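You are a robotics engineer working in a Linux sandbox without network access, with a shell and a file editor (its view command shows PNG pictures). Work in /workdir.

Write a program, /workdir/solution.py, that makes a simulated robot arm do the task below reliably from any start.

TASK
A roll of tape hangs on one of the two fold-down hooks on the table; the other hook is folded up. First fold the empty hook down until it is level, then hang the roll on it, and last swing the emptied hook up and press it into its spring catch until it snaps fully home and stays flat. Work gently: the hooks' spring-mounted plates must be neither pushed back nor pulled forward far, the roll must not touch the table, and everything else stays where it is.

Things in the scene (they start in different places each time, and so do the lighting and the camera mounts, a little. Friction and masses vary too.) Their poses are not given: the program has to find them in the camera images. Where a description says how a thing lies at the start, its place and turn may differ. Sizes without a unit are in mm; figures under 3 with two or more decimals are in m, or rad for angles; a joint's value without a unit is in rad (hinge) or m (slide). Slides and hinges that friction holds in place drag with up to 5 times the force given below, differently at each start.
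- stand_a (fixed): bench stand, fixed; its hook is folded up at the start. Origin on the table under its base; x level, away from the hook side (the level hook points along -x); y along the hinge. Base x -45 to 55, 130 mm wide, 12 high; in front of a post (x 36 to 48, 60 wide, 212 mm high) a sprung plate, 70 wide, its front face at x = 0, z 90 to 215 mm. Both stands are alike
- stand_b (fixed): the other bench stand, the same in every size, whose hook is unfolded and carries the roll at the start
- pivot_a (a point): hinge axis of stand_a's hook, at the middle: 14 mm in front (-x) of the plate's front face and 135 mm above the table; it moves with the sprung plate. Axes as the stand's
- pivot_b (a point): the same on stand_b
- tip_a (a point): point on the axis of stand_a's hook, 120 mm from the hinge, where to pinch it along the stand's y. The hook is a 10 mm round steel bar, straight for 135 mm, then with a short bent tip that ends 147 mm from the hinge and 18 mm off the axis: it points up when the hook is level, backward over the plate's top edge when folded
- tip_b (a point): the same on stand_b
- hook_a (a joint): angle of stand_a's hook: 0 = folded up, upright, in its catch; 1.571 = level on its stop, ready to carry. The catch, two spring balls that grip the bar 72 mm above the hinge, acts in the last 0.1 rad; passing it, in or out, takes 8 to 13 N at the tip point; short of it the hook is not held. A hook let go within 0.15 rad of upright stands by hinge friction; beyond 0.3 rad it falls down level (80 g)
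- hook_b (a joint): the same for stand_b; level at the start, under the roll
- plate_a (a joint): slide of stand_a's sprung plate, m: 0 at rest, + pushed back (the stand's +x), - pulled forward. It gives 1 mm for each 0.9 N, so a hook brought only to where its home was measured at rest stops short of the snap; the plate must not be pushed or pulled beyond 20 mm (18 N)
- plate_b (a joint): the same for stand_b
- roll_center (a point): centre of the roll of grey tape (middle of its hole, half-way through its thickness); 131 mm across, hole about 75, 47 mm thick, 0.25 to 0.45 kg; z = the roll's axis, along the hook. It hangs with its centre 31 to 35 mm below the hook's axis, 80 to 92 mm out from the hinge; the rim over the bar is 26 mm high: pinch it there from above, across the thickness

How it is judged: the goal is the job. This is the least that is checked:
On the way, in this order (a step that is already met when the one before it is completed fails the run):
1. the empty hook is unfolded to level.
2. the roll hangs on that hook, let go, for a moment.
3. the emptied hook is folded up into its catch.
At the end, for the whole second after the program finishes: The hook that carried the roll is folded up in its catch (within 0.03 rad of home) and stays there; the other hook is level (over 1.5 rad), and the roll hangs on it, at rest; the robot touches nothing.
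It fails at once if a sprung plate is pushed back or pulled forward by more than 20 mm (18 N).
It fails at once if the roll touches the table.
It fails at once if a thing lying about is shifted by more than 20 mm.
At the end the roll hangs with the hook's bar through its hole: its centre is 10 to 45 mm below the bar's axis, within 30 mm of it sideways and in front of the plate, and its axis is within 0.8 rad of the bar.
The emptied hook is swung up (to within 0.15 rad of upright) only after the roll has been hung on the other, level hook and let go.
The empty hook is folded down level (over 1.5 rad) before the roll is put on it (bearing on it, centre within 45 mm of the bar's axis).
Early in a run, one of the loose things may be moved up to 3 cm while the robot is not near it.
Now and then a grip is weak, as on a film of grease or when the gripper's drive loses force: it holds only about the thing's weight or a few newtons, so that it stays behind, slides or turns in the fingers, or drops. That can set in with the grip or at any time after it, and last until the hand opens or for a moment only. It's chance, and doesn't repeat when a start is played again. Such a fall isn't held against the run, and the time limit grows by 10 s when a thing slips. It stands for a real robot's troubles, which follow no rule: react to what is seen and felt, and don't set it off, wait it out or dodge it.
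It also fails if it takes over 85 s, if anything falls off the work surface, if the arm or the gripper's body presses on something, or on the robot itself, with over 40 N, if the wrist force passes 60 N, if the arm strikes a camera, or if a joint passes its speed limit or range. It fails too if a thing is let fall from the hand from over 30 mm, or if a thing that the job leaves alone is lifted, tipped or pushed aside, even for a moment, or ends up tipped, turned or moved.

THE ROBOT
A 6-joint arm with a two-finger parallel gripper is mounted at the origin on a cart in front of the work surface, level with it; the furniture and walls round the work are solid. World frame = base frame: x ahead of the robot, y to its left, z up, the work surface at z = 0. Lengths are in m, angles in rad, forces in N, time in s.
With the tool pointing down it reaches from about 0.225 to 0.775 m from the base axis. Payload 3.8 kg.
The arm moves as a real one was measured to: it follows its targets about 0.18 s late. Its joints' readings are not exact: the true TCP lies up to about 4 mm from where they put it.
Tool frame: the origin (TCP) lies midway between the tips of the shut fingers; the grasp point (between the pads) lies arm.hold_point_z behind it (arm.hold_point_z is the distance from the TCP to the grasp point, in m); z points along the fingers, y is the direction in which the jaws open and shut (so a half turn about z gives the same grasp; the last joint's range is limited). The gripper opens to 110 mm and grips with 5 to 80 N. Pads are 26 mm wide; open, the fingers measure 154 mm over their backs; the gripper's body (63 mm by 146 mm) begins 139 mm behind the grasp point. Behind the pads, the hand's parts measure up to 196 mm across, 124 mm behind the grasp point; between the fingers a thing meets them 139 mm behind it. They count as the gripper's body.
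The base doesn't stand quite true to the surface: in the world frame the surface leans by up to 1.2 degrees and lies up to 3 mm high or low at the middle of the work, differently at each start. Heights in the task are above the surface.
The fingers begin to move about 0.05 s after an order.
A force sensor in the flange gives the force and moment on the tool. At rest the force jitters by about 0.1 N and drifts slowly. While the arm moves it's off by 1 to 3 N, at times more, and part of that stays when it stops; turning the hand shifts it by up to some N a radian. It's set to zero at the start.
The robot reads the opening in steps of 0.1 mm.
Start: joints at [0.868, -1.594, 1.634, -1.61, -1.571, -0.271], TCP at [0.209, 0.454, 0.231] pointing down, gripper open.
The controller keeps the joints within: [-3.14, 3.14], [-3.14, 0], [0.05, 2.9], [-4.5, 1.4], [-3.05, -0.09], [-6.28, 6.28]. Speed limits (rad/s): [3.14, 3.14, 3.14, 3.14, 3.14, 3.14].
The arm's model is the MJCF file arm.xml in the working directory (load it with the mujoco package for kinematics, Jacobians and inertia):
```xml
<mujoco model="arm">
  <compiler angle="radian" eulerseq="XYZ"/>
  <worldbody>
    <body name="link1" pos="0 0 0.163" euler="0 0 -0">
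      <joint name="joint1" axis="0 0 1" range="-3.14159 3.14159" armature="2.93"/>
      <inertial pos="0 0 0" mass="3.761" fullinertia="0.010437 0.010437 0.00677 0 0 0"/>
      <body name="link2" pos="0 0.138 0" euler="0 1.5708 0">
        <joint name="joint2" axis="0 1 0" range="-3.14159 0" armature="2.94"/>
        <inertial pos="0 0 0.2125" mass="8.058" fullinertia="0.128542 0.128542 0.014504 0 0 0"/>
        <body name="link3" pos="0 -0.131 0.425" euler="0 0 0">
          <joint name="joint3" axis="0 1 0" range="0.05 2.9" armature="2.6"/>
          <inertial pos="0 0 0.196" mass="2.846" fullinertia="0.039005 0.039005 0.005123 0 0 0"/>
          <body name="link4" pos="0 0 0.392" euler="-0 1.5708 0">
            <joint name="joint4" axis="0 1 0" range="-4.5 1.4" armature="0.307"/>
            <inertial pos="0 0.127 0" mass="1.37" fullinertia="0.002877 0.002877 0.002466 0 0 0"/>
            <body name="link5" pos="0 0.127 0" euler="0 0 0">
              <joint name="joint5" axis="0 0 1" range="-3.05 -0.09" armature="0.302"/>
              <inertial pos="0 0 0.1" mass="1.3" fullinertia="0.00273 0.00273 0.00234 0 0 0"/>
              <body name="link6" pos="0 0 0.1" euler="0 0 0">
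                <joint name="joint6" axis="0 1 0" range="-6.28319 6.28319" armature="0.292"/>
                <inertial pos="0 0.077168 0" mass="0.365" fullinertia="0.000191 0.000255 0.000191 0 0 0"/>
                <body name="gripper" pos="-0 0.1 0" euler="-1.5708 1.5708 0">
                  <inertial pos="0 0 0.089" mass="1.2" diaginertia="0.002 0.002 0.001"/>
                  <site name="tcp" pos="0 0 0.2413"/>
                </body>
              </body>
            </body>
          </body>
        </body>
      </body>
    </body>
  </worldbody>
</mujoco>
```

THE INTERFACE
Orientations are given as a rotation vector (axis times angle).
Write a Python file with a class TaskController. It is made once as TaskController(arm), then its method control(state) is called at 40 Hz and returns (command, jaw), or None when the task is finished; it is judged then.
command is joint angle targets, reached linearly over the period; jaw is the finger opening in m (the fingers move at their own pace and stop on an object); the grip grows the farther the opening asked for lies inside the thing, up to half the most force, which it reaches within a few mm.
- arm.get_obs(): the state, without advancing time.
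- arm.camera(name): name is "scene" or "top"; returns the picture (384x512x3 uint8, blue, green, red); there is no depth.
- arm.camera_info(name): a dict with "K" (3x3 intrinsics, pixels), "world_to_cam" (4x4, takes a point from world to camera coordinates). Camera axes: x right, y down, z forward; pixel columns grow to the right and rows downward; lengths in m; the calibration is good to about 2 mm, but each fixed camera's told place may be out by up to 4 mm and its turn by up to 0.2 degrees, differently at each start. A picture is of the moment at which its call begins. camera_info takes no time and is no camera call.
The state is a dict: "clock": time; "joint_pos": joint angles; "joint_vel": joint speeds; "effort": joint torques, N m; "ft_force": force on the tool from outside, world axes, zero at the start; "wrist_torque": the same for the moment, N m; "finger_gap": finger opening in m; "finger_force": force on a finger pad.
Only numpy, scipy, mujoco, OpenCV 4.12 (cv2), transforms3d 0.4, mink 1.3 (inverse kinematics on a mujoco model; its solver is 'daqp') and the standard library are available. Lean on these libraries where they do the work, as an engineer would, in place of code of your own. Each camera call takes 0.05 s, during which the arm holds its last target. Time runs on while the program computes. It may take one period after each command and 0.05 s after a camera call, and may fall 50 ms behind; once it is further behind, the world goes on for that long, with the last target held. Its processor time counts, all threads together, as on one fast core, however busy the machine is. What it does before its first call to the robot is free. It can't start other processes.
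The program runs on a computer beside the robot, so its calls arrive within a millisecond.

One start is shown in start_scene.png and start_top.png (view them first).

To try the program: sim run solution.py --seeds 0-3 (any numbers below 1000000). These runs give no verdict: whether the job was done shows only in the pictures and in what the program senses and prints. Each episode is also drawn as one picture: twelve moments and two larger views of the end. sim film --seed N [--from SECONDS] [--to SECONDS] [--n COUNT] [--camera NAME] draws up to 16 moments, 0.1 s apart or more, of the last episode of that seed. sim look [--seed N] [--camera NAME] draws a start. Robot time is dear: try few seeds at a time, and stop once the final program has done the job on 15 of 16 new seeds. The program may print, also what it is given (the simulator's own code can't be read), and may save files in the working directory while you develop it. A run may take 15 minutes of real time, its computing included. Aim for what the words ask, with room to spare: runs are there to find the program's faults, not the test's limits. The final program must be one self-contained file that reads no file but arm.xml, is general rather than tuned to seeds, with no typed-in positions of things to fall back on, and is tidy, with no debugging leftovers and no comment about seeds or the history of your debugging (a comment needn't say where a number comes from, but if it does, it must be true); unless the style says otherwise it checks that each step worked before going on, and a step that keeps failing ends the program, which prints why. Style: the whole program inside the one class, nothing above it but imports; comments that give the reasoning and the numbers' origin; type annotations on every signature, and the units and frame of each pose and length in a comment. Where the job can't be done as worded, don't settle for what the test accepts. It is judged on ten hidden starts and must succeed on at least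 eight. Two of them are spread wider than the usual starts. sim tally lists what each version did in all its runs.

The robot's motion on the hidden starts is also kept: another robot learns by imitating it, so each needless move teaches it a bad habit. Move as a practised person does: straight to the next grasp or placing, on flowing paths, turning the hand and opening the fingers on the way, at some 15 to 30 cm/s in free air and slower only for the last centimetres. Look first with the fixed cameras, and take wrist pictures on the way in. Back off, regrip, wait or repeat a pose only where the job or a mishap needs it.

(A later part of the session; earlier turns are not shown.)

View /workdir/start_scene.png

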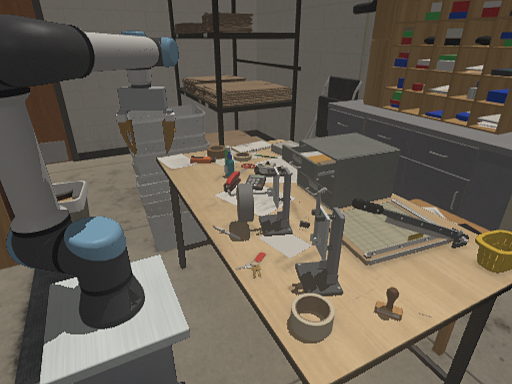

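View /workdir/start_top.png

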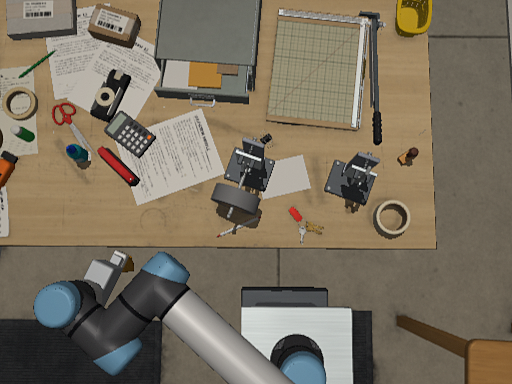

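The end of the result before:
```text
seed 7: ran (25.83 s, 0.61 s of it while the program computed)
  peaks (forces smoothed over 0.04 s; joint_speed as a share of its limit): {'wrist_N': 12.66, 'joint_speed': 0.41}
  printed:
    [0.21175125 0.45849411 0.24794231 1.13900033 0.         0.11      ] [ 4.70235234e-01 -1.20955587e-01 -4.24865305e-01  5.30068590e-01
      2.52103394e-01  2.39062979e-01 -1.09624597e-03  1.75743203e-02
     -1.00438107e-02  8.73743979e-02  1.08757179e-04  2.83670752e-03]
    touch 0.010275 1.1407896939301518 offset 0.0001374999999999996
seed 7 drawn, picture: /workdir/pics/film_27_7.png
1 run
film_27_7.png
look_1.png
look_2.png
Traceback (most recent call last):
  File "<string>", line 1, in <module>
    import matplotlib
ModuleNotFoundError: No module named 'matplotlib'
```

View /workdir/pics/film_27_7.png

```bash
cd /workdir; cat > show.py <<'E'
import pickle,numpy as np,cv2
np.set_printoptions(precision=1,suppress=True,linewidth=200,formatter={'float':lambda x:f'{x:7.1f}'})
log,p,pics=pickle.load(open('logs/exp.pkl','rb'))
a=p[2];R=np.array([[np.cos(a),np.sin(a),0],[-np.sin(a),np.cos(a),0],[0,0,1]]);o=np.array([p[0],p[1],0])
for i,l in enumerate(log):
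    if i%4==0: print(f"{l['tag']:6}{l['t']:6.2f}",R@(l['cmd'][:3]-o)*1000,R@(l['pos']-o)*1000,R@l['f'],R@l['m']*100,np.array([l['cmd'][5]*1000,l['gap']*1000,l['ff']]))
cv2.imwrite('/tmp/a.png',np.hstack([cv2.resize(v[1][100:300,240:360],None,fx=5,fy=5,interpolation=cv2.INTER_CUBIC) for v in pics.values()]))
E
python show.py
```

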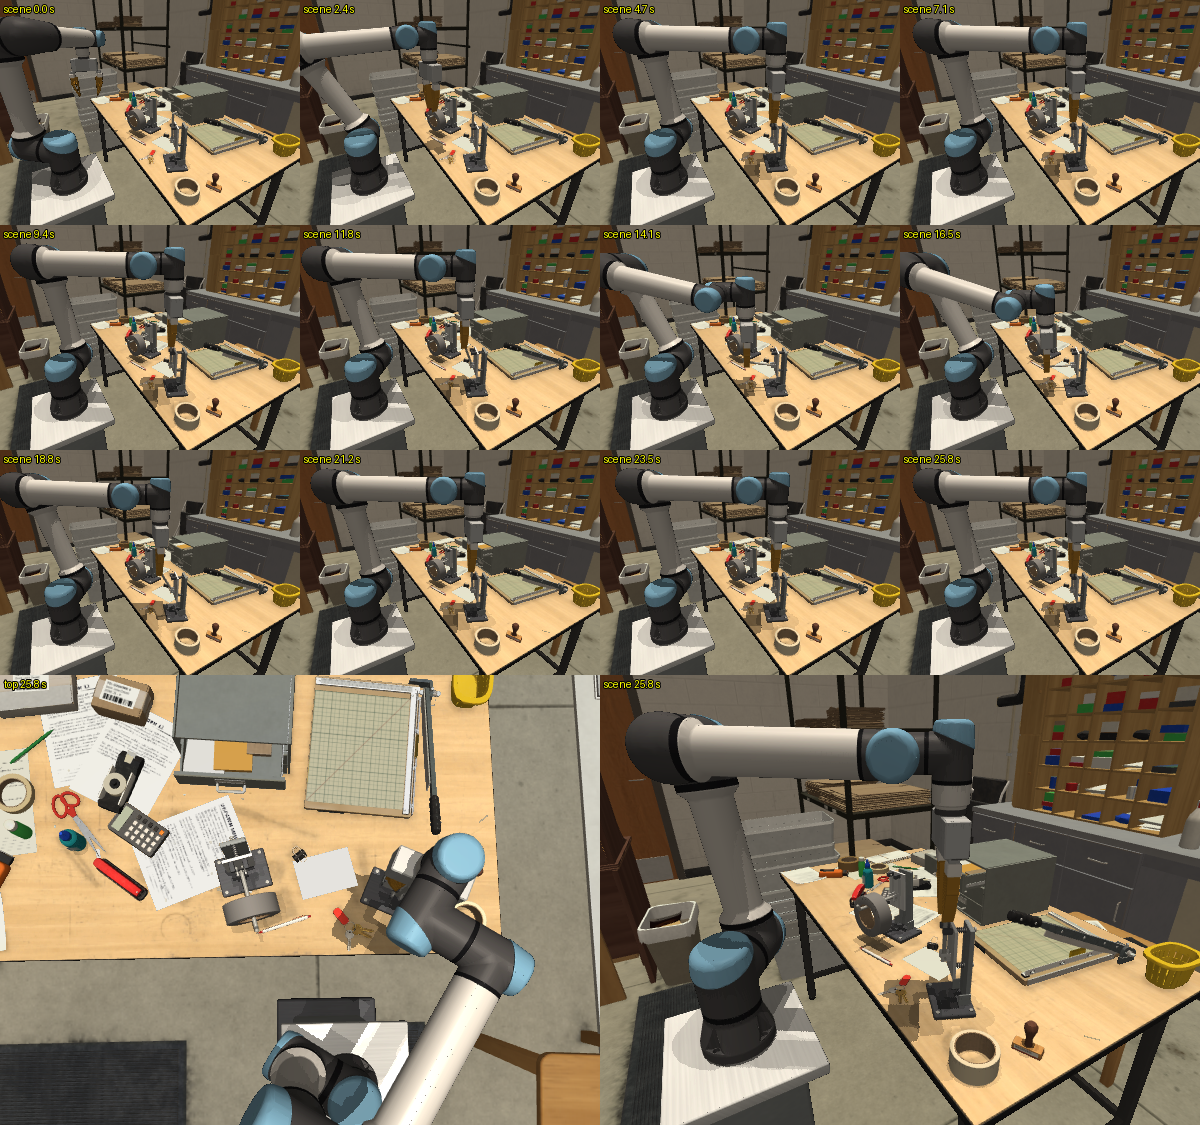

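```text
go      0.00 [ -474.3   421.4   247.9] [ -474.4   421.4   247.9] [    0.0     0.0     0.0] [    1.1     0.1    -0.9] [  110.0   110.6     0.0]
go      0.81 [ -473.9   420.9   248.0] [ -474.3   421.5   247.9] [    0.2    -0.1    -0.0] [    3.5     0.3     0.8] [  109.9   110.1     0.0]
go      0.91 [ -471.9   418.7   248.1] [ -474.2   421.2   247.9] [   -0.3     0.2    -0.1] [   -2.9     3.2     0.1] [  109.5   109.9     0.0]
go      1.01 [ -467.3   413.8   248.3] [ -473.3   420.2   248.0] [   -0.0    -0.2     0.1] [   -1.8     5.5    -1.0] [  108.6   109.5     0.0]
go      1.11 [ -459.6   405.6   248.8] [ -470.7   417.4   248.1] [   -0.5     0.8    -0.1] [    3.4     6.5     0.1] [  107.0   108.6     0.0]
go      1.21 [ -448.4   393.6   249.4] [ -465.5   412.0   248.4] [    0.0     0.6    -0.3] [    2.2     9.7     1.2] [  104.7   107.1     0.0]
go      1.31 [ -433.5   377.8   250.2] [ -457.3   403.4   248.9] [   -1.1     0.3     0.6] [    5.7    10.7     1.1] [  101.7   104.9     0.0]
go      1.41 [ -415.2   358.1   251.3] [ -445.6   391.1   249.6] [   -0.3     0.4    -1.1] [    6.0     9.5     2.4] [   98.0   102.1     0.0]
go      1.51 [ -393.5   335.0   252.5] [ -430.3   375.1   250.6] [   -0.4     1.3     0.6] [    4.6     9.0    -0.5] [   93.6    98.4     0.0]
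go      1.61 [ -369.1   308.9   253.8] [ -411.5   355.5   251.7] [   -0.2    -0.4     0.2] [    4.5     8.2     0.8] [   88.6    94.1     0.0]
go      1.71 [ -342.3   280.3   255.3] [ -389.5   332.5   253.0] [    0.2    -0.1     0.2] [    0.5     5.4     1.3] [   83.2    89.2     0.0]
go      1.81 [ -313.9   249.9   256.9] [ -364.7   306.6   254.5] [    1.8    -2.3     0.9] [    0.0     3.9     0.7] [   77.5    83.8     0.0]
go      1.91 [ -284.6   218.6   258.6] [ -337.8   278.4   255.9] [    1.8    -0.1    -1.5] [   -4.9     2.2     0.2] [   71.5    78.1     0.0]
go      2.01 [ -255.0   187.0   260.2] [ -309.5   248.5   257.4] [    2.8    -1.5    -0.5] [   -6.9    -0.3     0.0] [   65.5    72.2     0.0]
go      2.11 [ -226.1   156.1   261.8] [ -280.4   217.8   259.0] [    2.1    -2.5    -0.1] [   -8.8    -2.3     1.0] [   59.6    66.2     0.0]
go      2.21 [ -198.4   126.5   263.4] [ -251.4   187.0   260.5] [   -0.0    -2.4    -1.2] [  -12.6    -4.6     3.0] [   54.0    60.3     0.0]
go      2.31 [ -172.7    99.1   264.8] [ -223.1   156.6   262.0] [    0.2    -2.0    -0.6] [  -14.8    -6.5     2.7] [   48.8    54.7     0.0]
go      2.41 [ -149.6    74.4   266.1] [ -196.1   127.6   263.5] [    0.8    -1.2    -0.2] [  -18.0    -7.5     1.6] [   44.1    49.5     0.0]
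go      2.51 [ -129.6    53.0   267.2] [ -171.2   100.5   264.9] [    1.9    -3.5    -0.4] [  -21.0   -10.1     3.3] [   40.1    44.7     0.0]
go      2.61 [ -113.0    35.2   268.2] [ -148.9    76.1   266.2] [    1.5    -4.4     1.1] [  -23.4   -10.6     3.9] [   36.7    40.6     0.0]
go      2.71 [  -99.9    21.3   268.9] [ -129.5    54.7   267.3] [    2.3    -4.9     0.4] [  -24.2   -12.3     3.5] [   34.0    37.1     0.0]
go      2.81 [  -90.5    11.2   269.4] [ -113.4    37.0   268.2] [    1.1    -5.2    -1.0] [  -25.7   -10.8     3.8] [   32.1    34.4     0.0]
go      2.91 [  -84.4     4.7   269.8] [ -100.8    23.0   268.9] [    0.4    -5.3    -0.7] [  -26.4   -10.8     4.1] [   30.9    32.3     0.0]
go      3.01 [  -81.2     1.3   269.9] [  -91.6    12.9   269.3] [    1.3    -5.8    -0.1] [  -26.4   -11.1     3.5] [   30.2    31.1     0.0]
go      3.11 [  -80.1     0.1   270.0] [  -85.6     6.2   269.6] [    1.6    -5.6    -0.1] [  -24.9    -7.8     5.8] [   30.0    30.4     0.0]
go      3.21 [  -80.0    -0.0   270.0] [  -82.3     2.5   269.8] [    1.3    -5.2    -0.1] [  -22.9    -8.2     4.7] [   30.0    30.0     0.0]
go      3.31 [  -78.9    -0.0   269.8] [  -80.8     0.9   269.9] [    0.4    -4.8     0.2] [  -19.5    -4.6     4.6] [   30.0    30.0     0.0]
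go      3.41 [  -74.8    -0.0   268.8] [  -79.9     0.3   269.9] [   -0.2    -4.8     0.4] [  -18.4     1.5     5.7] [   30.0    30.0     0.0]
go      3.51 [  -67.0    -0.0   267.0] [  -77.7     0.1   269.5] [   -0.2    -5.1     0.3] [  -18.6     5.6     6.1] [   30.0    30.0     0.0]
go      3.61 [  -56.1    -0.0   264.6] [  -72.9     0.0   268.5] [   -0.6    -5.2    -0.3] [  -17.3     6.5     5.7] [   30.0    30.0     0.0]
go      3.71 [  -43.9    -0.0   261.8] [  -64.9     0.0   266.7] [    0.6    -5.0     0.3] [  -17.5     5.1     4.1] [   30.0    30.0     0.0]
go      3.81 [  -32.2    -0.0   259.1] [  -54.6    -0.0   264.4] [   -0.3    -5.1     0.7] [  -17.3     2.9     4.8] [   30.0    30.0     0.0]
go      3.91 [  -22.7     0.0   257.0] [  -43.2    -0.0   261.8] [    0.1    -6.3     0.6] [  -18.2    -2.9     5.6] [   30.0    30.0     0.0]
go      4.01 [  -16.7     0.0   255.6] [  -32.4    -0.1   259.3] [    0.7    -4.9    -0.2] [  -18.9    -6.3     4.4] [   30.0    30.0     0.0]
go      4.11 [  -14.2    -0.0   255.1] [  -23.7    -0.0   257.2] [    0.9    -5.6    -0.6] [  -18.5    -9.1     5.3] [   30.0    30.0     0.0]
go      4.21 [  -14.0    -0.0   255.0] [  -18.2    -0.0   255.9] [    0.7    -5.5    -0.6] [  -17.5    -9.6     4.9] [   30.0    30.0     0.0]
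go      4.31 [  -14.0    -0.0   255.0] [  -15.5    -0.0   255.3] [    0.6    -5.0     0.4] [  -16.5    -6.0     6.1] [   30.0    30.0     0.0]
go      4.41 [  -14.0    -0.0   255.0] [  -14.5    -0.0   255.1] [    0.2    -5.2     0.1] [  -16.2    -3.9     5.1] [   30.0    30.0     0.0]
go      4.51 [  -14.0    -0.0   255.0] [  -14.2    -0.0   255.0] [    0.5    -4.9    -0.3] [  -19.1    -0.5     5.0] [   30.0    30.0     0.0]
go      4.61 [  -14.0    -0.0   255.0] [  -14.1    -0.0   255.0] [   -0.1    -4.7    -0.2] [  -18.4    -1.3     5.1] [   30.0    30.0     0.0]
pinch   4.71 [  -14.0    -0.0   255.0] [  -14.0     0.0   255.0] [    0.2    -5.0     0.6] [  -16.2    -0.9     6.3] [   29.6    30.0     0.0]
pinch   4.81 [  -14.0    -0.0   255.0] [  -14.0    -0.0   255.0] [    0.1    -4.5     0.1] [  -17.9    -1.8     4.0] [   28.1    29.6     0.0]
pinch   4.91 [  -14.0    -0.0   255.0] [  -14.0     0.0   255.0] [    0.1    -4.9     0.2] [  -18.5    -1.8     5.3] [   26.6    28.2     0.0]
pinch   5.01 [  -14.0    -0.0   255.0] [  -14.0     0.0   255.0] [   -0.0    -5.0     0.1] [  -17.0    -0.3     4.3] [   25.1    26.9     0.0]
pinch   5.11 [  -14.0    -0.0   255.0] [  -14.0     0.0   255.0] [    0.3    -4.7    -0.1] [  -18.0    -1.1     4.2] [   23.6    25.3     0.0]
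pinch   5.21 [  -14.0    -0.0   255.0] [  -14.0    -0.0   255.0] [    0.1    -4.7     0.0] [  -15.7    -1.6     5.6] [   22.1    23.8     0.0]
pinch   5.31 [  -14.0    -0.0   255.0] [  -14.0     0.0   255.0] [    0.2    -4.6     0.0] [  -17.2    -1.4     5.6] [   20.6    22.3     0.0]
pinch   5.41 [  -14.0    -0.0   255.0] [  -14.0     0.0   255.0] [    0.2    -4.6     0.0] [  -17.2    -0.5     4.3] [   19.1    20.8     0.0]
pinch   5.51 [  -14.0    -0.0   255.0] [  -14.0     0.0   255.0] [    0.3    -4.7     0.4] [  -16.5    -0.1     5.7] [   17.6    19.3     0.0]
pinch   5.61 [  -14.0    -0.0   255.0] [  -14.0     0.0   255.0] [    0.0    -4.7    -0.2] [  -17.6    -1.8     5.8] [   16.1    17.8     0.0]
pinch   5.71 [  -14.0    -0.0   255.0] [  -14.0    -0.0   255.0] [    0.2    -4.5     0.1] [  -17.9    -1.8     4.6] [   14.6    16.3     0.0]
pinch   5.81 [  -14.0    -0.0   255.0] [  -14.0     0.0   255.0] [    0.3    -4.9     0.1] [  -16.8    -0.7     4.0] [   13.1    14.8     0.0]
pinch   5.91 [  -14.0    -0.0   255.0] [  -14.0     0.0   255.0] [    0.1    -4.9     0.6] [  -16.7    -0.2     4.1] [   11.6    13.3     0.0]
pinch   6.01 [  -14.0    -0.0   255.0] [  -14.0     0.0   255.0] [    0.4    -4.7     0.2] [  -19.0    -1.3     4.4] [   10.1    11.8     0.0]
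pinch   6.11 [  -14.0     0.0   255.0] [  -14.0     0.0   255.0] [    0.3    -3.9     0.3] [    5.2    -0.4     3.3] [    9.0    10.3     0.4]
pinch   6.21 [  -14.0     0.1   255.0] [  -14.0     0.2   255.0] [   -0.1    -3.0    -0.0] [   37.7    -1.5     4.7] [    9.5     9.2     1.8]
pinch   6.31 [  -14.0     0.1   255.0] [  -14.0     0.2   255.0] [    0.2    -3.3     0.1] [   27.0    -0.3     5.6] [   10.2     9.6     0.9]
pinch   6.41 [  -14.0     0.1   255.0] [  -14.0     0.2   255.0] [    0.2    -4.4    -0.1] [   -0.8    -0.9     4.3] [   10.3    10.1     0.3]
pinch   6.51 [  -14.0     0.1   255.0] [  -14.0     0.2   255.0] [    0.0    -4.5     0.2] [   -6.1     0.7     5.3] [   10.3    10.3     0.2]
pinch   6.61 [  -14.0     0.1   255.0] [  -14.0     0.2   255.0] [    0.2    -4.3     0.7] [   -7.9    -0.3     5.9] [   10.3    10.3     0.1]
pinch   6.71 [  -14.0     0.1   255.0] [  -14.0     0.2   255.0] [    0.3    -3.9     0.2] [   -9.7    -0.6     4.7] [   10.3    10.3     0.1]
pinch   6.81 [  -14.0     0.1   255.0] [  -14.0     0.2   255.0] [   -0.1    -4.7     0.2] [   -8.2    -0.9     3.5] [   10.2    10.3     0.1]
pinch   6.91 [  -14.0     0.1   255.0] [  -14.0     0.2   255.0] [   -0.0    -4.2     0.2] [   -6.3    -0.4     4.7] [   10.2    10.3     0.2]
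pinch   7.01 [  -14.0     0.1   255.0] [  -14.0     0.2   255.0] [    0.3    -4.4    -0.1] [   -4.4     0.1     5.1] [   10.0    10.1     0.2]
pinch   7.11 [  -14.0     0.1   255.0] [  -14.0     0.2   255.0] [    0.5    -4.3     0.1] [   -0.2    -0.3     6.6] [    9.9    10.0     0.3]
pinch   7.21 [  -14.0     0.1   255.0] [  -14.0     0.2   255.0] [    0.2    -4.0     0.1] [    7.0     0.2     4.1] [    9.6     9.9     0.4]
pinch   7.31 [  -14.0     0.1   255.0] [  -14.0     0.3   255.0] [    0.2    -3.5     0.4] [   15.6    -1.6     4.2] [    9.3     9.6     0.6]
pinch   7.41 [  -14.0     0.1   255.0] [  -14.0     0.3   255.0] [    0.3    -3.6     0.6] [   17.8    -1.3     3.6] [    9.1     9.5     1.3]
pinch   7.51 [  -14.0     0.1   255.0] [  -14.0     0.3   255.0] [    0.1    -3.7     0.5] [   20.7    -0.8     5.1] [    8.8     9.2     2.2]
pinch   7.61 [  -14.0     0.1   255.0] [  -14.0     0.3   255.0] [   -0.1    -3.6     0.4] [   22.2    -1.4     4.9] [    8.5     8.9     3.2]
pinch   7.71 [  -14.0     0.1   255.0] [  -14.0     0.3   255.0] [    0.2    -3.5     0.7] [   22.5    -1.6     4.9] [    8.3     8.6     4.3]
pinch   7.81 [  -14.0     0.1   255.0] [  -14.0     0.3   255.0] [    0.4    -3.5     0.1] [   22.2    -0.3     5.7] [    8.2     8.5     5.2]
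pinch   7.91 [  -14.0     0.1   255.0] [  -14.0     0.3   255.0] [    0.6    -3.4    -0.0] [   24.1    -1.3     5.3] [    8.1     8.4     6.0]
pinch   8.01 [  -14.0     0.1   255.0] [  -14.0     0.3   255.0] [    0.0    -3.6     0.6] [   23.9    -0.9     4.0] [    8.0     8.2     6.5]
pinch   8.11 [  -14.0     0.1   255.0] [  -14.0     0.3   255.0] [    0.3    -3.4     0.1] [   25.2    -0.9     6.3] [    8.0     8.2     6.7]
pinch   8.21 [  -14.0     0.1   255.0] [  -14.0     0.3   255.0] [   -0.0    -3.4     0.4] [   23.9    -1.2     3.6] [    8.0     8.2     6.8]
pinch   8.31 [  -14.0     0.1   255.0] [  -14.0     0.3   255.0] [    0.3    -3.8     0.4] [   24.4    -0.1     4.0] [    8.0     8.2     6.8]
pinch   8.41 [  -14.0     0.1   255.0] [  -14.0     0.3   255.0] [   -0.1    -3.0     0.3] [   24.1    -1.8     4.0] [    8.0     8.2     6.8]
pull    8.61 [  -14.9     0.1   255.0] [  -14.0     0.3   255.0] [    0.5    -3.8    -0.0] [   23.8    -2.7     5.7] [    8.0     8.2     6.8]
pull    8.71 [  -16.1     0.1   255.0] [  -14.3     0.3   255.0] [    0.9    -3.5    -0.0] [   19.9   -12.9     6.2] [    8.0     8.2     6.8]
pull    8.81 [  -17.3     0.1   255.0] [  -15.1     0.2   255.0] [    1.7    -3.6    -0.4] [   14.7   -36.1     4.3] [    8.0     8.2     6.8]
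pull    8.91 [  -18.5     0.1   254.9] [  -16.1     0.2   255.0] [    2.7    -3.8    -0.3] [   10.1   -62.6     5.3] [    8.0     8.2     6.8]
pull    9.01 [  -19.7     0.1   254.9] [  -17.2     0.2   255.0] [    3.5    -3.6    -0.7] [    9.9   -88.9     3.4] [    8.0     8.2     6.8]
pull    9.11 [  -21.0     0.1   254.8] [  -18.3     0.2   255.0] [    4.2    -3.6    -1.1] [    9.0  -116.8     3.1] [    8.0     8.2     6.8]
pull    9.21 [  -22.2     0.1   254.7] [  -19.4     0.2   255.0] [    5.1    -3.9    -1.1] [    7.6  -144.8     2.7] [    8.0     8.2     6.8]
pull    9.31 [  -23.4     0.1   254.6] [  -20.5     0.2   255.0] [    6.2    -4.4    -0.9] [    7.6  -173.0     2.0] [    8.0     8.2     6.8]
pull    9.41 [  -24.6     0.1   254.5] [  -21.6     0.2   254.9] [    6.8    -4.1    -0.3] [    5.5  -200.3     1.6] [    8.0     8.2     6.8]
pull    9.51 [  -25.8     0.1   254.4] [  -22.7     0.2   254.9] [    7.9    -4.2    -0.0] [    5.9  -227.3     0.4] [    8.0     8.2     6.8]
pull    9.61 [  -27.0     0.1   254.3] [  -23.8     0.2   254.9] [    8.6    -3.7     0.4] [    7.6  -254.1     1.6] [    8.0     8.2     6.8]
pull    9.71 [  -28.2     0.1   254.2] [  -24.9     0.2   254.8] [    9.4    -4.2     0.5] [    3.5  -282.9     1.3] [    8.0     8.2     6.8]
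pull    9.81 [  -29.4     0.1   254.0] [  -26.0     0.1   254.8] [   10.8    -4.6     0.9] [    4.8  -307.9     0.8] [    8.0     8.2     6.8]
pull    9.91 [  -30.6     0.1   253.8] [  -27.1     0.1   254.7] [   11.5    -4.1     2.1] [    1.8  -335.8    -0.5] [    8.0     8.2     6.7]
pull   10.01 [  -31.8     0.1   253.7] [  -28.4     0.1   254.6] [    7.6    -3.9     3.1] [   -0.6  -215.5     1.7] [    8.0     8.2     6.8]
pull   10.11 [  -33.0     0.1   253.5] [  -30.5     0.1   253.9] [    2.0    -4.7    -0.4] [  -16.5   -47.2     5.3] [    8.0     8.2     6.9]
pull   10.21 [  -34.2     0.1   253.3] [  -31.7     0.1   253.8] [    1.6    -5.1    -0.1] [  -18.5   -51.4     5.7] [    8.0     8.2     6.9]
pull   10.31 [  -35.4     0.1   253.1] [  -32.9     0.1   253.6] [    1.9    -5.0     0.2] [  -20.0   -49.1     5.4] [    8.0     8.2     6.9]
pull   10.41 [  -36.6     0.1   252.9] [  -34.1     0.1   253.4] [    2.1    -5.3     0.5] [  -22.6   -47.9     4.0] [    8.0     8.2     6.9]
pull   10.51 [  -37.7     0.1   252.6] [  -35.3     0.1   253.2] [    1.9    -5.3     0.6] [  -25.8   -48.6     4.5] [    8.0     8.2     6.9]
pull   10.61 [  -38.9     0.1   252.4] [  -36.4     0.1   253.0] [    2.2    -5.0     1.0] [  -27.6   -48.5     5.3] [    8.0     8.2     6.9]
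pull   10.71 [  -40.1     0.1   252.1] [  -37.6     0.1   252.7] [    1.5    -5.6     0.8] [  -30.1   -47.5     6.5] [    8.0     8.2     6.9]
pull   10.81 [  -41.3     0.1   251.9] [  -38.8     0.1   252.5] [    1.7    -5.6     0.6] [  -32.4   -45.6     4.5] [    8.0     8.2     6.9]
pull   10.91 [  -42.5     0.1   251.6] [  -40.0     0.1   252.2] [    1.8    -5.3     0.8] [  -34.5   -46.0     5.1] [    8.0     8.2     6.9]
pull   11.01 [  -43.6     0.1   251.3] [  -41.2     0.1   252.0] [    2.3    -5.2     0.6] [  -35.1   -46.2     5.2] [    8.0     8.2     6.9]
pull   11.11 [  -44.8     0.1   251.0] [  -42.3     0.1   251.7] [    2.3    -5.9     0.0] [  -39.5   -46.0     5.6] [    8.0     8.2     6.9]
pull   11.21 [  -46.0     0.1   250.7] [  -43.5     0.0   251.4] [    1.9    -5.3     0.8] [  -41.4   -44.5     6.7] [    8.0     8.2     7.0]
< truncated lines 106-133 >
...  149.5] [ -131.2    -0.6   160.2] [   -1.1   -12.4     0.6] [ -246.4    39.9     7.1] [    8.0     8.2     7.1]
pull   14.11 [ -133.2     0.1   148.6] [ -132.3    -0.6   154.8] [   -0.8   -12.6     0.2] [ -251.8    41.3     7.6] [    8.0     8.2     7.1]
pull   14.21 [ -133.4     0.1   147.3] [ -132.9    -0.6   151.1] [   -1.5   -13.2     1.0] [ -256.7    43.8     7.6] [    8.0     8.2     7.0]
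pull   14.31 [ -133.5     0.1   146.1] [ -133.2    -0.6   149.0] [   -1.3   -12.5     0.7] [ -257.6    43.2     8.1] [    8.0     8.2     7.0]
pull   14.41 [ -133.6     0.1   144.9] [ -133.4    -0.7   147.5] [   -0.8   -12.6     0.9] [ -256.3    44.2     7.9] [    8.0     8.2     7.0]
pull   14.51 [ -133.7     0.1   143.7] [ -133.5    -0.7   146.2] [   -0.9   -12.7     0.6] [ -258.1    45.5     9.0] [    8.0     8.2     7.0]
pull   14.61 [ -133.8     0.1   142.5] [ -133.7    -0.7   144.9] [   -1.2   -12.7     0.0] [ -258.3    47.3     7.9] [    8.0     8.2     7.0]
pull   14.71 [ -133.8     0.1   141.3] [ -133.8    -0.6   143.7] [   -1.1   -13.4     0.7] [ -256.2    46.8     7.5] [    8.0     8.2     6.9]
pull   14.81 [ -133.9     0.1   140.1] [ -133.8    -0.6   142.5] [   -1.6   -12.5     0.8] [ -255.9    49.6     8.9] [    8.0     8.2     6.9]
pull   14.91 [ -133.9     0.1   138.9] [ -133.9    -0.6   141.2] [   -0.8   -12.6     1.6] [ -253.9    48.8     8.1] [    8.0     8.2     6.9]
pull   15.01 [ -134.0     0.1   137.6] [ -134.0    -0.6   140.0] [   -0.9   -12.5     0.8] [ -252.8    50.9     8.4] [    8.0     8.2     6.8]
pull   15.11 [ -134.0     0.1   136.4] [ -134.0    -0.6   138.8] [   -1.2   -13.0     0.9] [ -252.5    50.8     7.6] [    8.0     8.2     6.8]
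pull   15.21 [ -134.0     0.1   135.2] [ -134.1    -0.6   137.6] [   -1.2   -12.6     0.3] [ -252.5    51.9     7.9] [    8.0     8.2     6.8]
pull   15.31 [ -134.0     0.1   134.0] [ -134.1    -0.6   136.4] [   -1.1   -12.4     0.7] [ -251.9    53.9     9.3] [    8.0     8.2     6.8]
pull   15.41 [ -134.0     0.1   132.8] [ -134.1    -0.6   135.2] [   -1.8   -12.8     0.5] [ -253.4    53.4     7.2] [    8.0     8.2     6.8]
pull   15.51 [ -134.0     0.1   131.6] [ -134.1    -0.6   133.9] [   -1.8   -12.7     0.8] [ -254.1    56.6     6.8] [    8.0     8.2     6.8]
pull   15.61 [ -133.9     0.1   130.4] [ -134.1    -0.6   132.7] [   -1.7   -12.6     0.3] [ -255.8    57.0     7.5] [    8.0     8.2     6.8]
pull   15.71 [ -133.9     0.1   129.1] [ -134.1    -0.6   131.5] [   -1.2   -11.9     0.3] [ -255.5    57.3     7.0] [    8.0     8.2     6.7]
pull   15.81 [ -133.8     0.1   127.9] [ -134.0    -0.6   130.3] [   -1.5   -12.4     0.5] [ -253.2    58.7     5.9] [    8.0     8.2     6.7]
pull   15.91 [ -133.7     0.1   126.7] [ -134.0    -0.6   129.1] [   -1.6   -12.2     0.7] [ -253.2    60.2     7.0] [    8.0     8.2     6.7]
pull   16.01 [ -133.6     0.1   125.5] [ -133.7    -0.7   128.1] [   -2.3   -12.1     7.0] [ -244.8    73.3     9.0] [    8.0     8.2     6.6]
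pull   16.11 [ -133.6     0.1   125.5] [ -133.4    -0.7   127.1] [   -2.5   -11.8    10.0] [ -239.5    82.5     7.9] [    8.0     8.1     6.4]
pull   16.21 [ -133.6     0.1   125.5] [ -133.3    -0.7   126.5] [   -2.0   -12.1     9.8] [ -239.2    76.8     7.6] [    8.0     8.1     6.4]
pull   16.31 [ -133.6     0.1   125.5] [ -133.3    -0.7   126.2] [   -2.1   -11.9     9.7] [ -238.0    77.6     6.7] [    8.0     8.1     6.4]
pull   16.41 [ -133.6     0.1   125.5] [ -133.2    -0.7   126.1] [   -2.0   -12.1    10.2] [ -239.0    77.5     9.2] [    8.0     8.1     6.4]
pull   16.51 [ -133.6     0.1   125.5] [ -133.2    -0.7   126.1] [   -2.2   -11.8    10.4] [ -238.4    79.3     7.7] [    8.0     8.1     6.4]
push   16.71 [ -133.9     0.1   130.6] [ -133.2    -0.7   126.1] [   -1.8   -11.8     9.6] [ -238.3    73.8     5.9] [    8.0     8.1     6.4]
push   16.81 [ -134.0     0.1   137.4] [ -133.8    -0.7   127.4] [   -0.6   -12.6    -1.4] [ -258.0    57.4     7.5] [    8.0     8.1     6.6]
push   16.91 [ -133.7     0.1   144.2] [ -134.1    -0.6   131.9] [   -1.1   -13.1    -1.4] [ -261.1    49.8     8.8] [    8.0     8.2     6.6]
push   17.01 [ -132.9     0.1   150.9] [ -134.0    -0.6   138.0] [   -0.3   -12.7    -1.6] [ -257.1    43.7     9.3] [    8.0     8.2     6.6]
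push   17.11 [ -131.9     0.1   157.6] [ -133.5    -0.6   144.5] [   -0.4   -11.9    -2.5] [ -254.6    34.7     7.4] [    8.0     8.2     6.6]
push   17.21 [ -130.4     0.1   164.2] [ -132.8    -0.6   151.2] [    0.7   -12.3    -1.3] [ -249.5    24.3     8.9] [    8.0     8.2     6.6]
push   17.31 [ -128.5     0.1   170.8] [ -131.6    -0.6   157.9] [    0.7   -12.0    -1.2] [ -240.5    14.8     7.5] [    8.0     8.2     6.6]
push   17.41 [ -126.3     0.1   177.2] [ -130.1    -0.6   164.5] [    0.4   -12.2    -2.0] [ -234.6     3.0     7.6] [    8.0     8.2     6.6]
push   17.51 [ -123.8     0.1   183.5] [ -128.2    -0.6   171.0] [    0.6   -11.6    -2.8] [ -228.5    -4.3     9.0] [    8.0     8.2     6.7]
push   17.61 [ -120.9     0.1   189.6] [ -126.0    -0.6   177.4] [    1.1   -11.6    -2.1] [ -223.3   -12.3     8.6] [    8.0     8.2     6.8]
push   17.71 [ -117.6     0.1   195.5] [ -123.4    -0.5   183.7] [    1.7   -11.6    -2.9] [ -217.7   -21.3     8.3] [    8.0     8.2     6.8]
push   17.81 [ -114.0     0.1   201.3] [ -120.5    -0.5   189.8] [    1.5   -11.2    -3.3] [ -209.5   -27.5     8.5] [    8.0     8.2     6.9]
push   17.91 [ -110.1     0.1   206.9] [ -117.2    -0.5   195.7] [    1.2    -9.9    -2.7] [ -200.2   -33.0     7.2] [    8.0     8.2     6.9]
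push   18.01 [ -105.9     0.1   212.2] [ -113.6    -0.5   201.4] [    2.3   -10.4    -2.7] [ -190.5   -37.4     8.0] [    8.0     8.2     6.9]
push   18.11 [ -101.4     0.1   217.2] [ -109.7    -0.4   206.9] [    1.8   -10.2    -3.8] [ -181.3   -41.6     7.8] [    8.0     8.2     6.9]
push   18.21 [  -96.6     0.1   222.1] [ -105.5    -0.4   212.2] [    2.2    -9.8    -3.6] [ -171.6   -41.0     7.1] [    8.0     8.2     6.9]
push   18.31 [  -91.5     0.1   226.6] [ -101.0    -0.4   217.3] [    2.2   -10.1    -3.9] [ -160.9   -41.0     5.7] [    8.0     8.2     6.9]
push   18.41 [  -86.2     0.1   230.8] [  -96.2    -0.3   222.0] [    1.9    -8.6    -3.9] [ -148.6   -39.3     5.4] [    8.0     8.2     6.9]
push   18.51 [  -80.7     0.1   234.8] [  -91.2    -0.3   226.5] [    1.6    -8.5    -3.6] [ -137.6   -33.0     5.0] [    8.0     8.2     6.9]
push   18.61 [  -75.0     0.1   238.4] [  -85.9    -0.2   230.7] [    2.0    -8.2    -4.6] [ -124.2   -25.6     5.7] [    8.0     8.2     6.9]
push   18.71 [  -69.0     0.1   241.6] [  -80.4    -0.2   234.6] [    0.8    -7.9    -4.0] [ -112.0   -18.3     5.3] [    8.0     8.2     7.0]
push   18.81 [  -62.9     0.1   244.6] [  -74.7    -0.2   238.2] [    1.1    -7.3    -3.8] [  -99.0    -8.4     6.0] [    8.0     8.2     7.1]
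push   18.91 [  -56.6     0.1   247.2] [  -68.8    -0.1   241.4] [   -0.3    -8.0    -3.4] [  -88.0     2.0     6.2] [    8.0     8.2     7.2]
push   19.01 [  -50.2     0.1   249.4] [  -62.7    -0.1   244.3] [    0.3    -6.8    -3.7] [  -73.3    13.1     3.8] [    8.0     8.2     7.2]
push   19.11 [  -43.7     0.1   251.3] [  -56.4    -0.0   246.9] [    0.7    -6.1    -3.0] [  -61.8    23.4     5.5] [    8.0     8.2     7.1]
push   19.21 [  -42.8     0.1   251.5] [  -50.2     0.0   249.1] [    0.3    -5.7    -3.1] [  -45.3    23.4     6.3] [    8.0     8.2     7.0]
push   19.31 [  -41.6     0.1   251.8] [  -45.9     0.0   250.4] [   -0.4    -5.7    -2.5] [  -37.6    30.3     6.7] [    8.0     8.2     6.9]
push   19.41 [  -40.5     0.1   252.0] [  -43.5     0.1   251.1] [   -0.5    -6.2    -2.4] [  -36.8    34.0     4.6] [    8.0     8.2     6.9]
push   19.51 [  -39.3     0.1   252.3] [  -42.0     0.1   251.5] [   -0.9    -5.0    -2.5] [  -33.5    36.4     4.7] [    8.0     8.2     6.8]
push   19.61 [  -38.1     0.1   252.6] [  -40.7     0.1   251.8] [   -1.0    -5.1    -2.2] [  -32.6    39.1     5.3] [    8.0     8.2     6.8]
push   19.71 [  -36.9     0.1   252.8] [  -39.5     0.1   252.1] [   -0.9    -5.5    -1.8] [  -30.3    39.6     5.1] [    8.0     8.2     6.8]
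push   19.81 [  -35.7     0.1   253.0] [  -38.3     0.1   252.4] [   -0.8    -5.2    -2.1] [  -25.6    40.4     5.3] [    8.0     8.2     6.8]
push   19.91 [  -34.5     0.1   253.2] [  -37.1     0.1   252.6] [   -0.8    -5.2    -1.7] [  -24.8    41.9     5.4] [    8.0     8.2     6.8]
push   20.01 [  -33.3     0.1   253.4] [  -35.9     0.1   252.8] [   -1.0    -5.5    -1.5] [  -21.2    42.0     6.2] [    8.0     8.2     6.8]
push   20.11 [  -32.1     0.1   253.6] [  -34.7     0.1   253.0] [   -0.8    -4.8    -1.4] [  -20.1    43.2     5.0] [    8.0     8.2     6.8]
push   20.21 [  -31.0     0.1   253.8] [  -33.5     0.2   253.3] [   -0.9    -4.5    -0.7] [  -17.6    42.6     5.5] [    8.0     8.2     6.8]
push   20.31 [  -29.8     0.1   254.0] [  -32.3     0.2   253.5] [   -0.9    -4.5    -1.3] [  -15.1    43.3     6.7] [    8.0     8.2     6.8]
push   20.41 [  -28.6     0.1   254.1] [  -31.1     0.2   253.6] [   -1.1    -4.8    -1.4] [  -13.1    45.8     6.0] [    8.0     8.2     6.7]
push   20.51 [  -27.4     0.1   254.3] [  -29.9     0.2   253.8] [   -1.1    -4.9    -0.9] [  -10.8    46.5     5.8] [    8.0     8.2     6.7]
push   20.61 [  -26.2     0.1   254.4] [  -28.7     0.2   254.0] [   -0.8    -4.4    -1.0] [   -7.3    46.9     5.9] [    8.0     8.2     6.7]
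push   20.71 [  -24.9     0.1   254.5] [  -27.5     0.2   254.1] [   -1.5    -5.1    -1.0] [   -6.8    45.5     4.7] [    8.0     8.2     6.7]
push   20.81 [  -23.7     0.1   254.6] [  -26.3     0.2   254.2] [   -1.0    -4.4    -0.7] [   -3.0    45.7     6.0] [    8.0     8.2     6.7]
push   20.91 [  -22.5     0.1   254.7] [  -25.1     0.2   254.4] [   -1.2    -4.1    -0.7] [   -0.3    45.5     5.7] [    8.0     8.2     6.7]
push   21.01 [  -21.3     0.1   254.8] [  -23.9     0.2   254.5] [   -1.3    -4.0    -0.5] [    1.0    56.3     5.2] [    8.0     8.2     6.7]
push   21.11 [  -20.1     0.1   254.8] [  -22.7     0.2   254.5] [   -2.1    -4.0    -0.4] [    2.9    73.5     6.8] [    8.0     8.2     6.7]
push   21.21 [  -18.9     0.1   254.9] [  -21.6     0.2   254.6] [   -2.6    -4.3    -0.5] [    3.6    95.0     7.2] [    8.0     8.2     6.7]
push   21.31 [  -17.7     0.1   254.9] [  -20.5     0.2   254.6] [   -3.0    -3.9    -1.1] [    3.8   114.9     7.6] [    8.0     8.2     6.7]
push   21.41 [  -16.5     0.1   255.0] [  -19.3     0.3   254.6] [   -4.0    -4.4    -0.6] [    5.5   141.0     7.1] [    8.0     8.2     6.7]
push   21.51 [  -15.3     0.1   255.0] [  -18.2     0.3   254.7] [   -4.8    -4.2    -0.4] [    9.7   162.6     8.5] [    8.0     8.2     6.7]
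push   21.61 [  -14.1     0.1   255.0] [  -17.1     0.3   254.7] [   -5.0    -3.9    -0.6] [   10.4   185.8     8.4] [    8.0     8.2     6.7]
push   21.71 [  -12.9     0.1   255.0] [  -15.9     0.3   254.7] [   -5.8    -4.3     0.0] [   11.8   205.1     9.7] [    8.0     8.2     6.7]
push   21.81 [  -11.7     0.1   255.0] [  -14.8     0.3   254.7] [   -6.6    -4.4     0.5] [   13.6   222.1     8.2] [    8.0     8.2     6.7]
push   21.91 [  -10.5     0.1   254.9] [  -13.6     0.3   254.7] [   -7.0    -3.6     0.4] [   15.3   242.0    10.2] [    8.0     8.2     6.7]
push   22.01 [   -9.3     0.1   254.9] [  -12.4     0.3   254.7] [   -7.6    -3.5     1.0] [   17.9   246.0     9.4] [    8.0     8.2     6.7]
push   22.11 [   -8.0     0.1   254.9] [  -11.2     0.3   254.7] [   -7.9    -3.6     2.0] [   20.4   269.0    11.4] [    8.0     8.2     6.7]
push   22.21 [   -6.8     0.1   254.8] [  -10.0     0.3   254.6] [   -8.6    -3.8     2.2] [   21.4   279.5    10.3] [    8.0     8.2     6.7]
push   22.31 [   -5.6     0.1   254.7] [   -8.8     0.3   254.6] [   -7.8    -3.9     2.8] [   25.1   267.9    10.6] [    8.0     8.2     6.7]
push   22.41 [   -4.4     0.1   254.6] [   -7.5     0.4   254.6] [   -6.6    -3.5     3.0] [   29.3   240.1     9.8] [    8.0     8.2     6.7]
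push   22.51 [   -3.2     0.1   254.5] [   -6.2     0.4   254.6] [   -6.0    -3.7     2.5] [   32.2   196.9     9.5] [    8.0     8.2     6.7]
push   22.61 [   -2.0     0.1   254.4] [   -5.0     0.4   254.5] [   -7.0    -3.5     3.4] [   33.2   237.1    11.6] [    8.0     8.2     6.7]
push   22.71 [   -2.0     0.1   254.4] [   -3.9     0.4   254.4] [   -7.4    -2.9     3.7] [   37.4   252.8    10.9] [    8.0     8.2     6.7]
push   22.81 [   -2.0     0.1   254.4] [   -3.2     0.4   254.4] [   -8.0    -3.3     4.3] [   38.6   275.2    10.8] [    8.0     8.2     6.7]
push   22.91 [   -2.0     0.1   254.4] [   -2.9     0.4   254.3] [   -8.5    -2.9     4.7] [   37.0   279.1    11.3] [    8.0     8.2     6.7]
push   23.01 [   -2.0     0.1   254.4] [   -2.8     0.4   254.3] [   -8.4    -3.7     4.4] [   36.1   282.0    11.1] [    8.0     8.2     6.7]
push   23.11 [   -2.0     0.1   254.4] [   -2.8     0.4   254.3] [   -8.3    -3.3     4.2] [   37.9   281.0    12.1] [    8.0     8.2     6.7]
push   23.21 [   -2.5     0.1   254.4] [   -2.8     0.4   254.3] [   -8.6    -3.6     4.5] [   37.4   281.6    10.8] [    8.0     8.2     6.7]
push   23.31 [   -4.8     0.1   254.5] [   -2.9     0.4   254.3] [   -8.0    -3.5     4.5] [   34.9   273.6    10.2] [    8.0     8.2     6.7]
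push   23.41 [   -8.5     0.1   254.7] [   -3.9     0.3   254.4] [   -6.6    -3.7     3.4] [   27.4   235.9    11.7] [    8.0     8.2     6.7]
push   23.51 [  -12.0     0.1   254.9] [   -6.2     0.3   254.5] [   -4.5    -3.8     1.2] [   22.1   169.5     8.7] [    8.0     8.2     6.7]
push   23.61 [  -13.8     0.1   255.0] [   -9.2     0.3   254.6] [   -1.4    -3.7    -0.4] [   15.0    90.6     6.8] [    8.0     8.2     6.7]
push   23.71 [  -14.0     0.1   255.0] [  -11.8     0.3   254.7] [    0.4    -3.8    -2.2] [   12.9    30.9     8.0] [    8.0     8.2     6.7]
push   23.81 [  -14.0     0.1   255.0] [  -13.3     0.3   254.8] [    1.5    -3.9    -2.9] [    8.3    -1.4     7.0] [    8.0     8.2     6.7]
push   23.91 [  -14.0     0.1   255.0] [  -13.8     0.3   254.8] [    1.5    -4.5    -3.3] [    8.9   -12.5     6.1] [    8.0     8.2     6.7]
push   24.01 [  -14.0     0.1   255.0] [  -14.0     0.3   254.8] [    1.6    -4.3    -3.5] [    8.8   -18.4     6.8] [    9.4     8.2     6.7]
push   24.11 [  -14.0     0.1   255.0] [  -14.0     0.2   254.8] [    1.1    -4.6    -0.1] [  -11.6    -8.6     5.9] [   26.7    10.1     0.1]
push   24.21 [  -14.0     0.1   255.0] [  -14.0     0.1   255.0] [    0.9    -4.8    -0.2] [  -17.1    -3.4     5.7] [   39.8    24.7     0.0]
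push   24.31 [  -14.0     0.1   255.0] [  -14.0     0.1   255.0] [    1.1    -5.1    -0.3] [  -15.7    -3.4     5.0] [   40.0    37.5     0.0]
push   24.41 [  -14.0     0.1   255.0] [  -14.0     0.1   255.0] [    1.1    -5.1    -0.4] [  -18.3    -2.9     4.4] [   40.0    39.7     0.0]
push   24.51 [  -14.0     0.1   255.0] [  -14.0     0.1   255.0] [    0.7    -5.0    -0.3] [  -17.4    -2.9     5.2] [   40.0    40.0     0.0]
```

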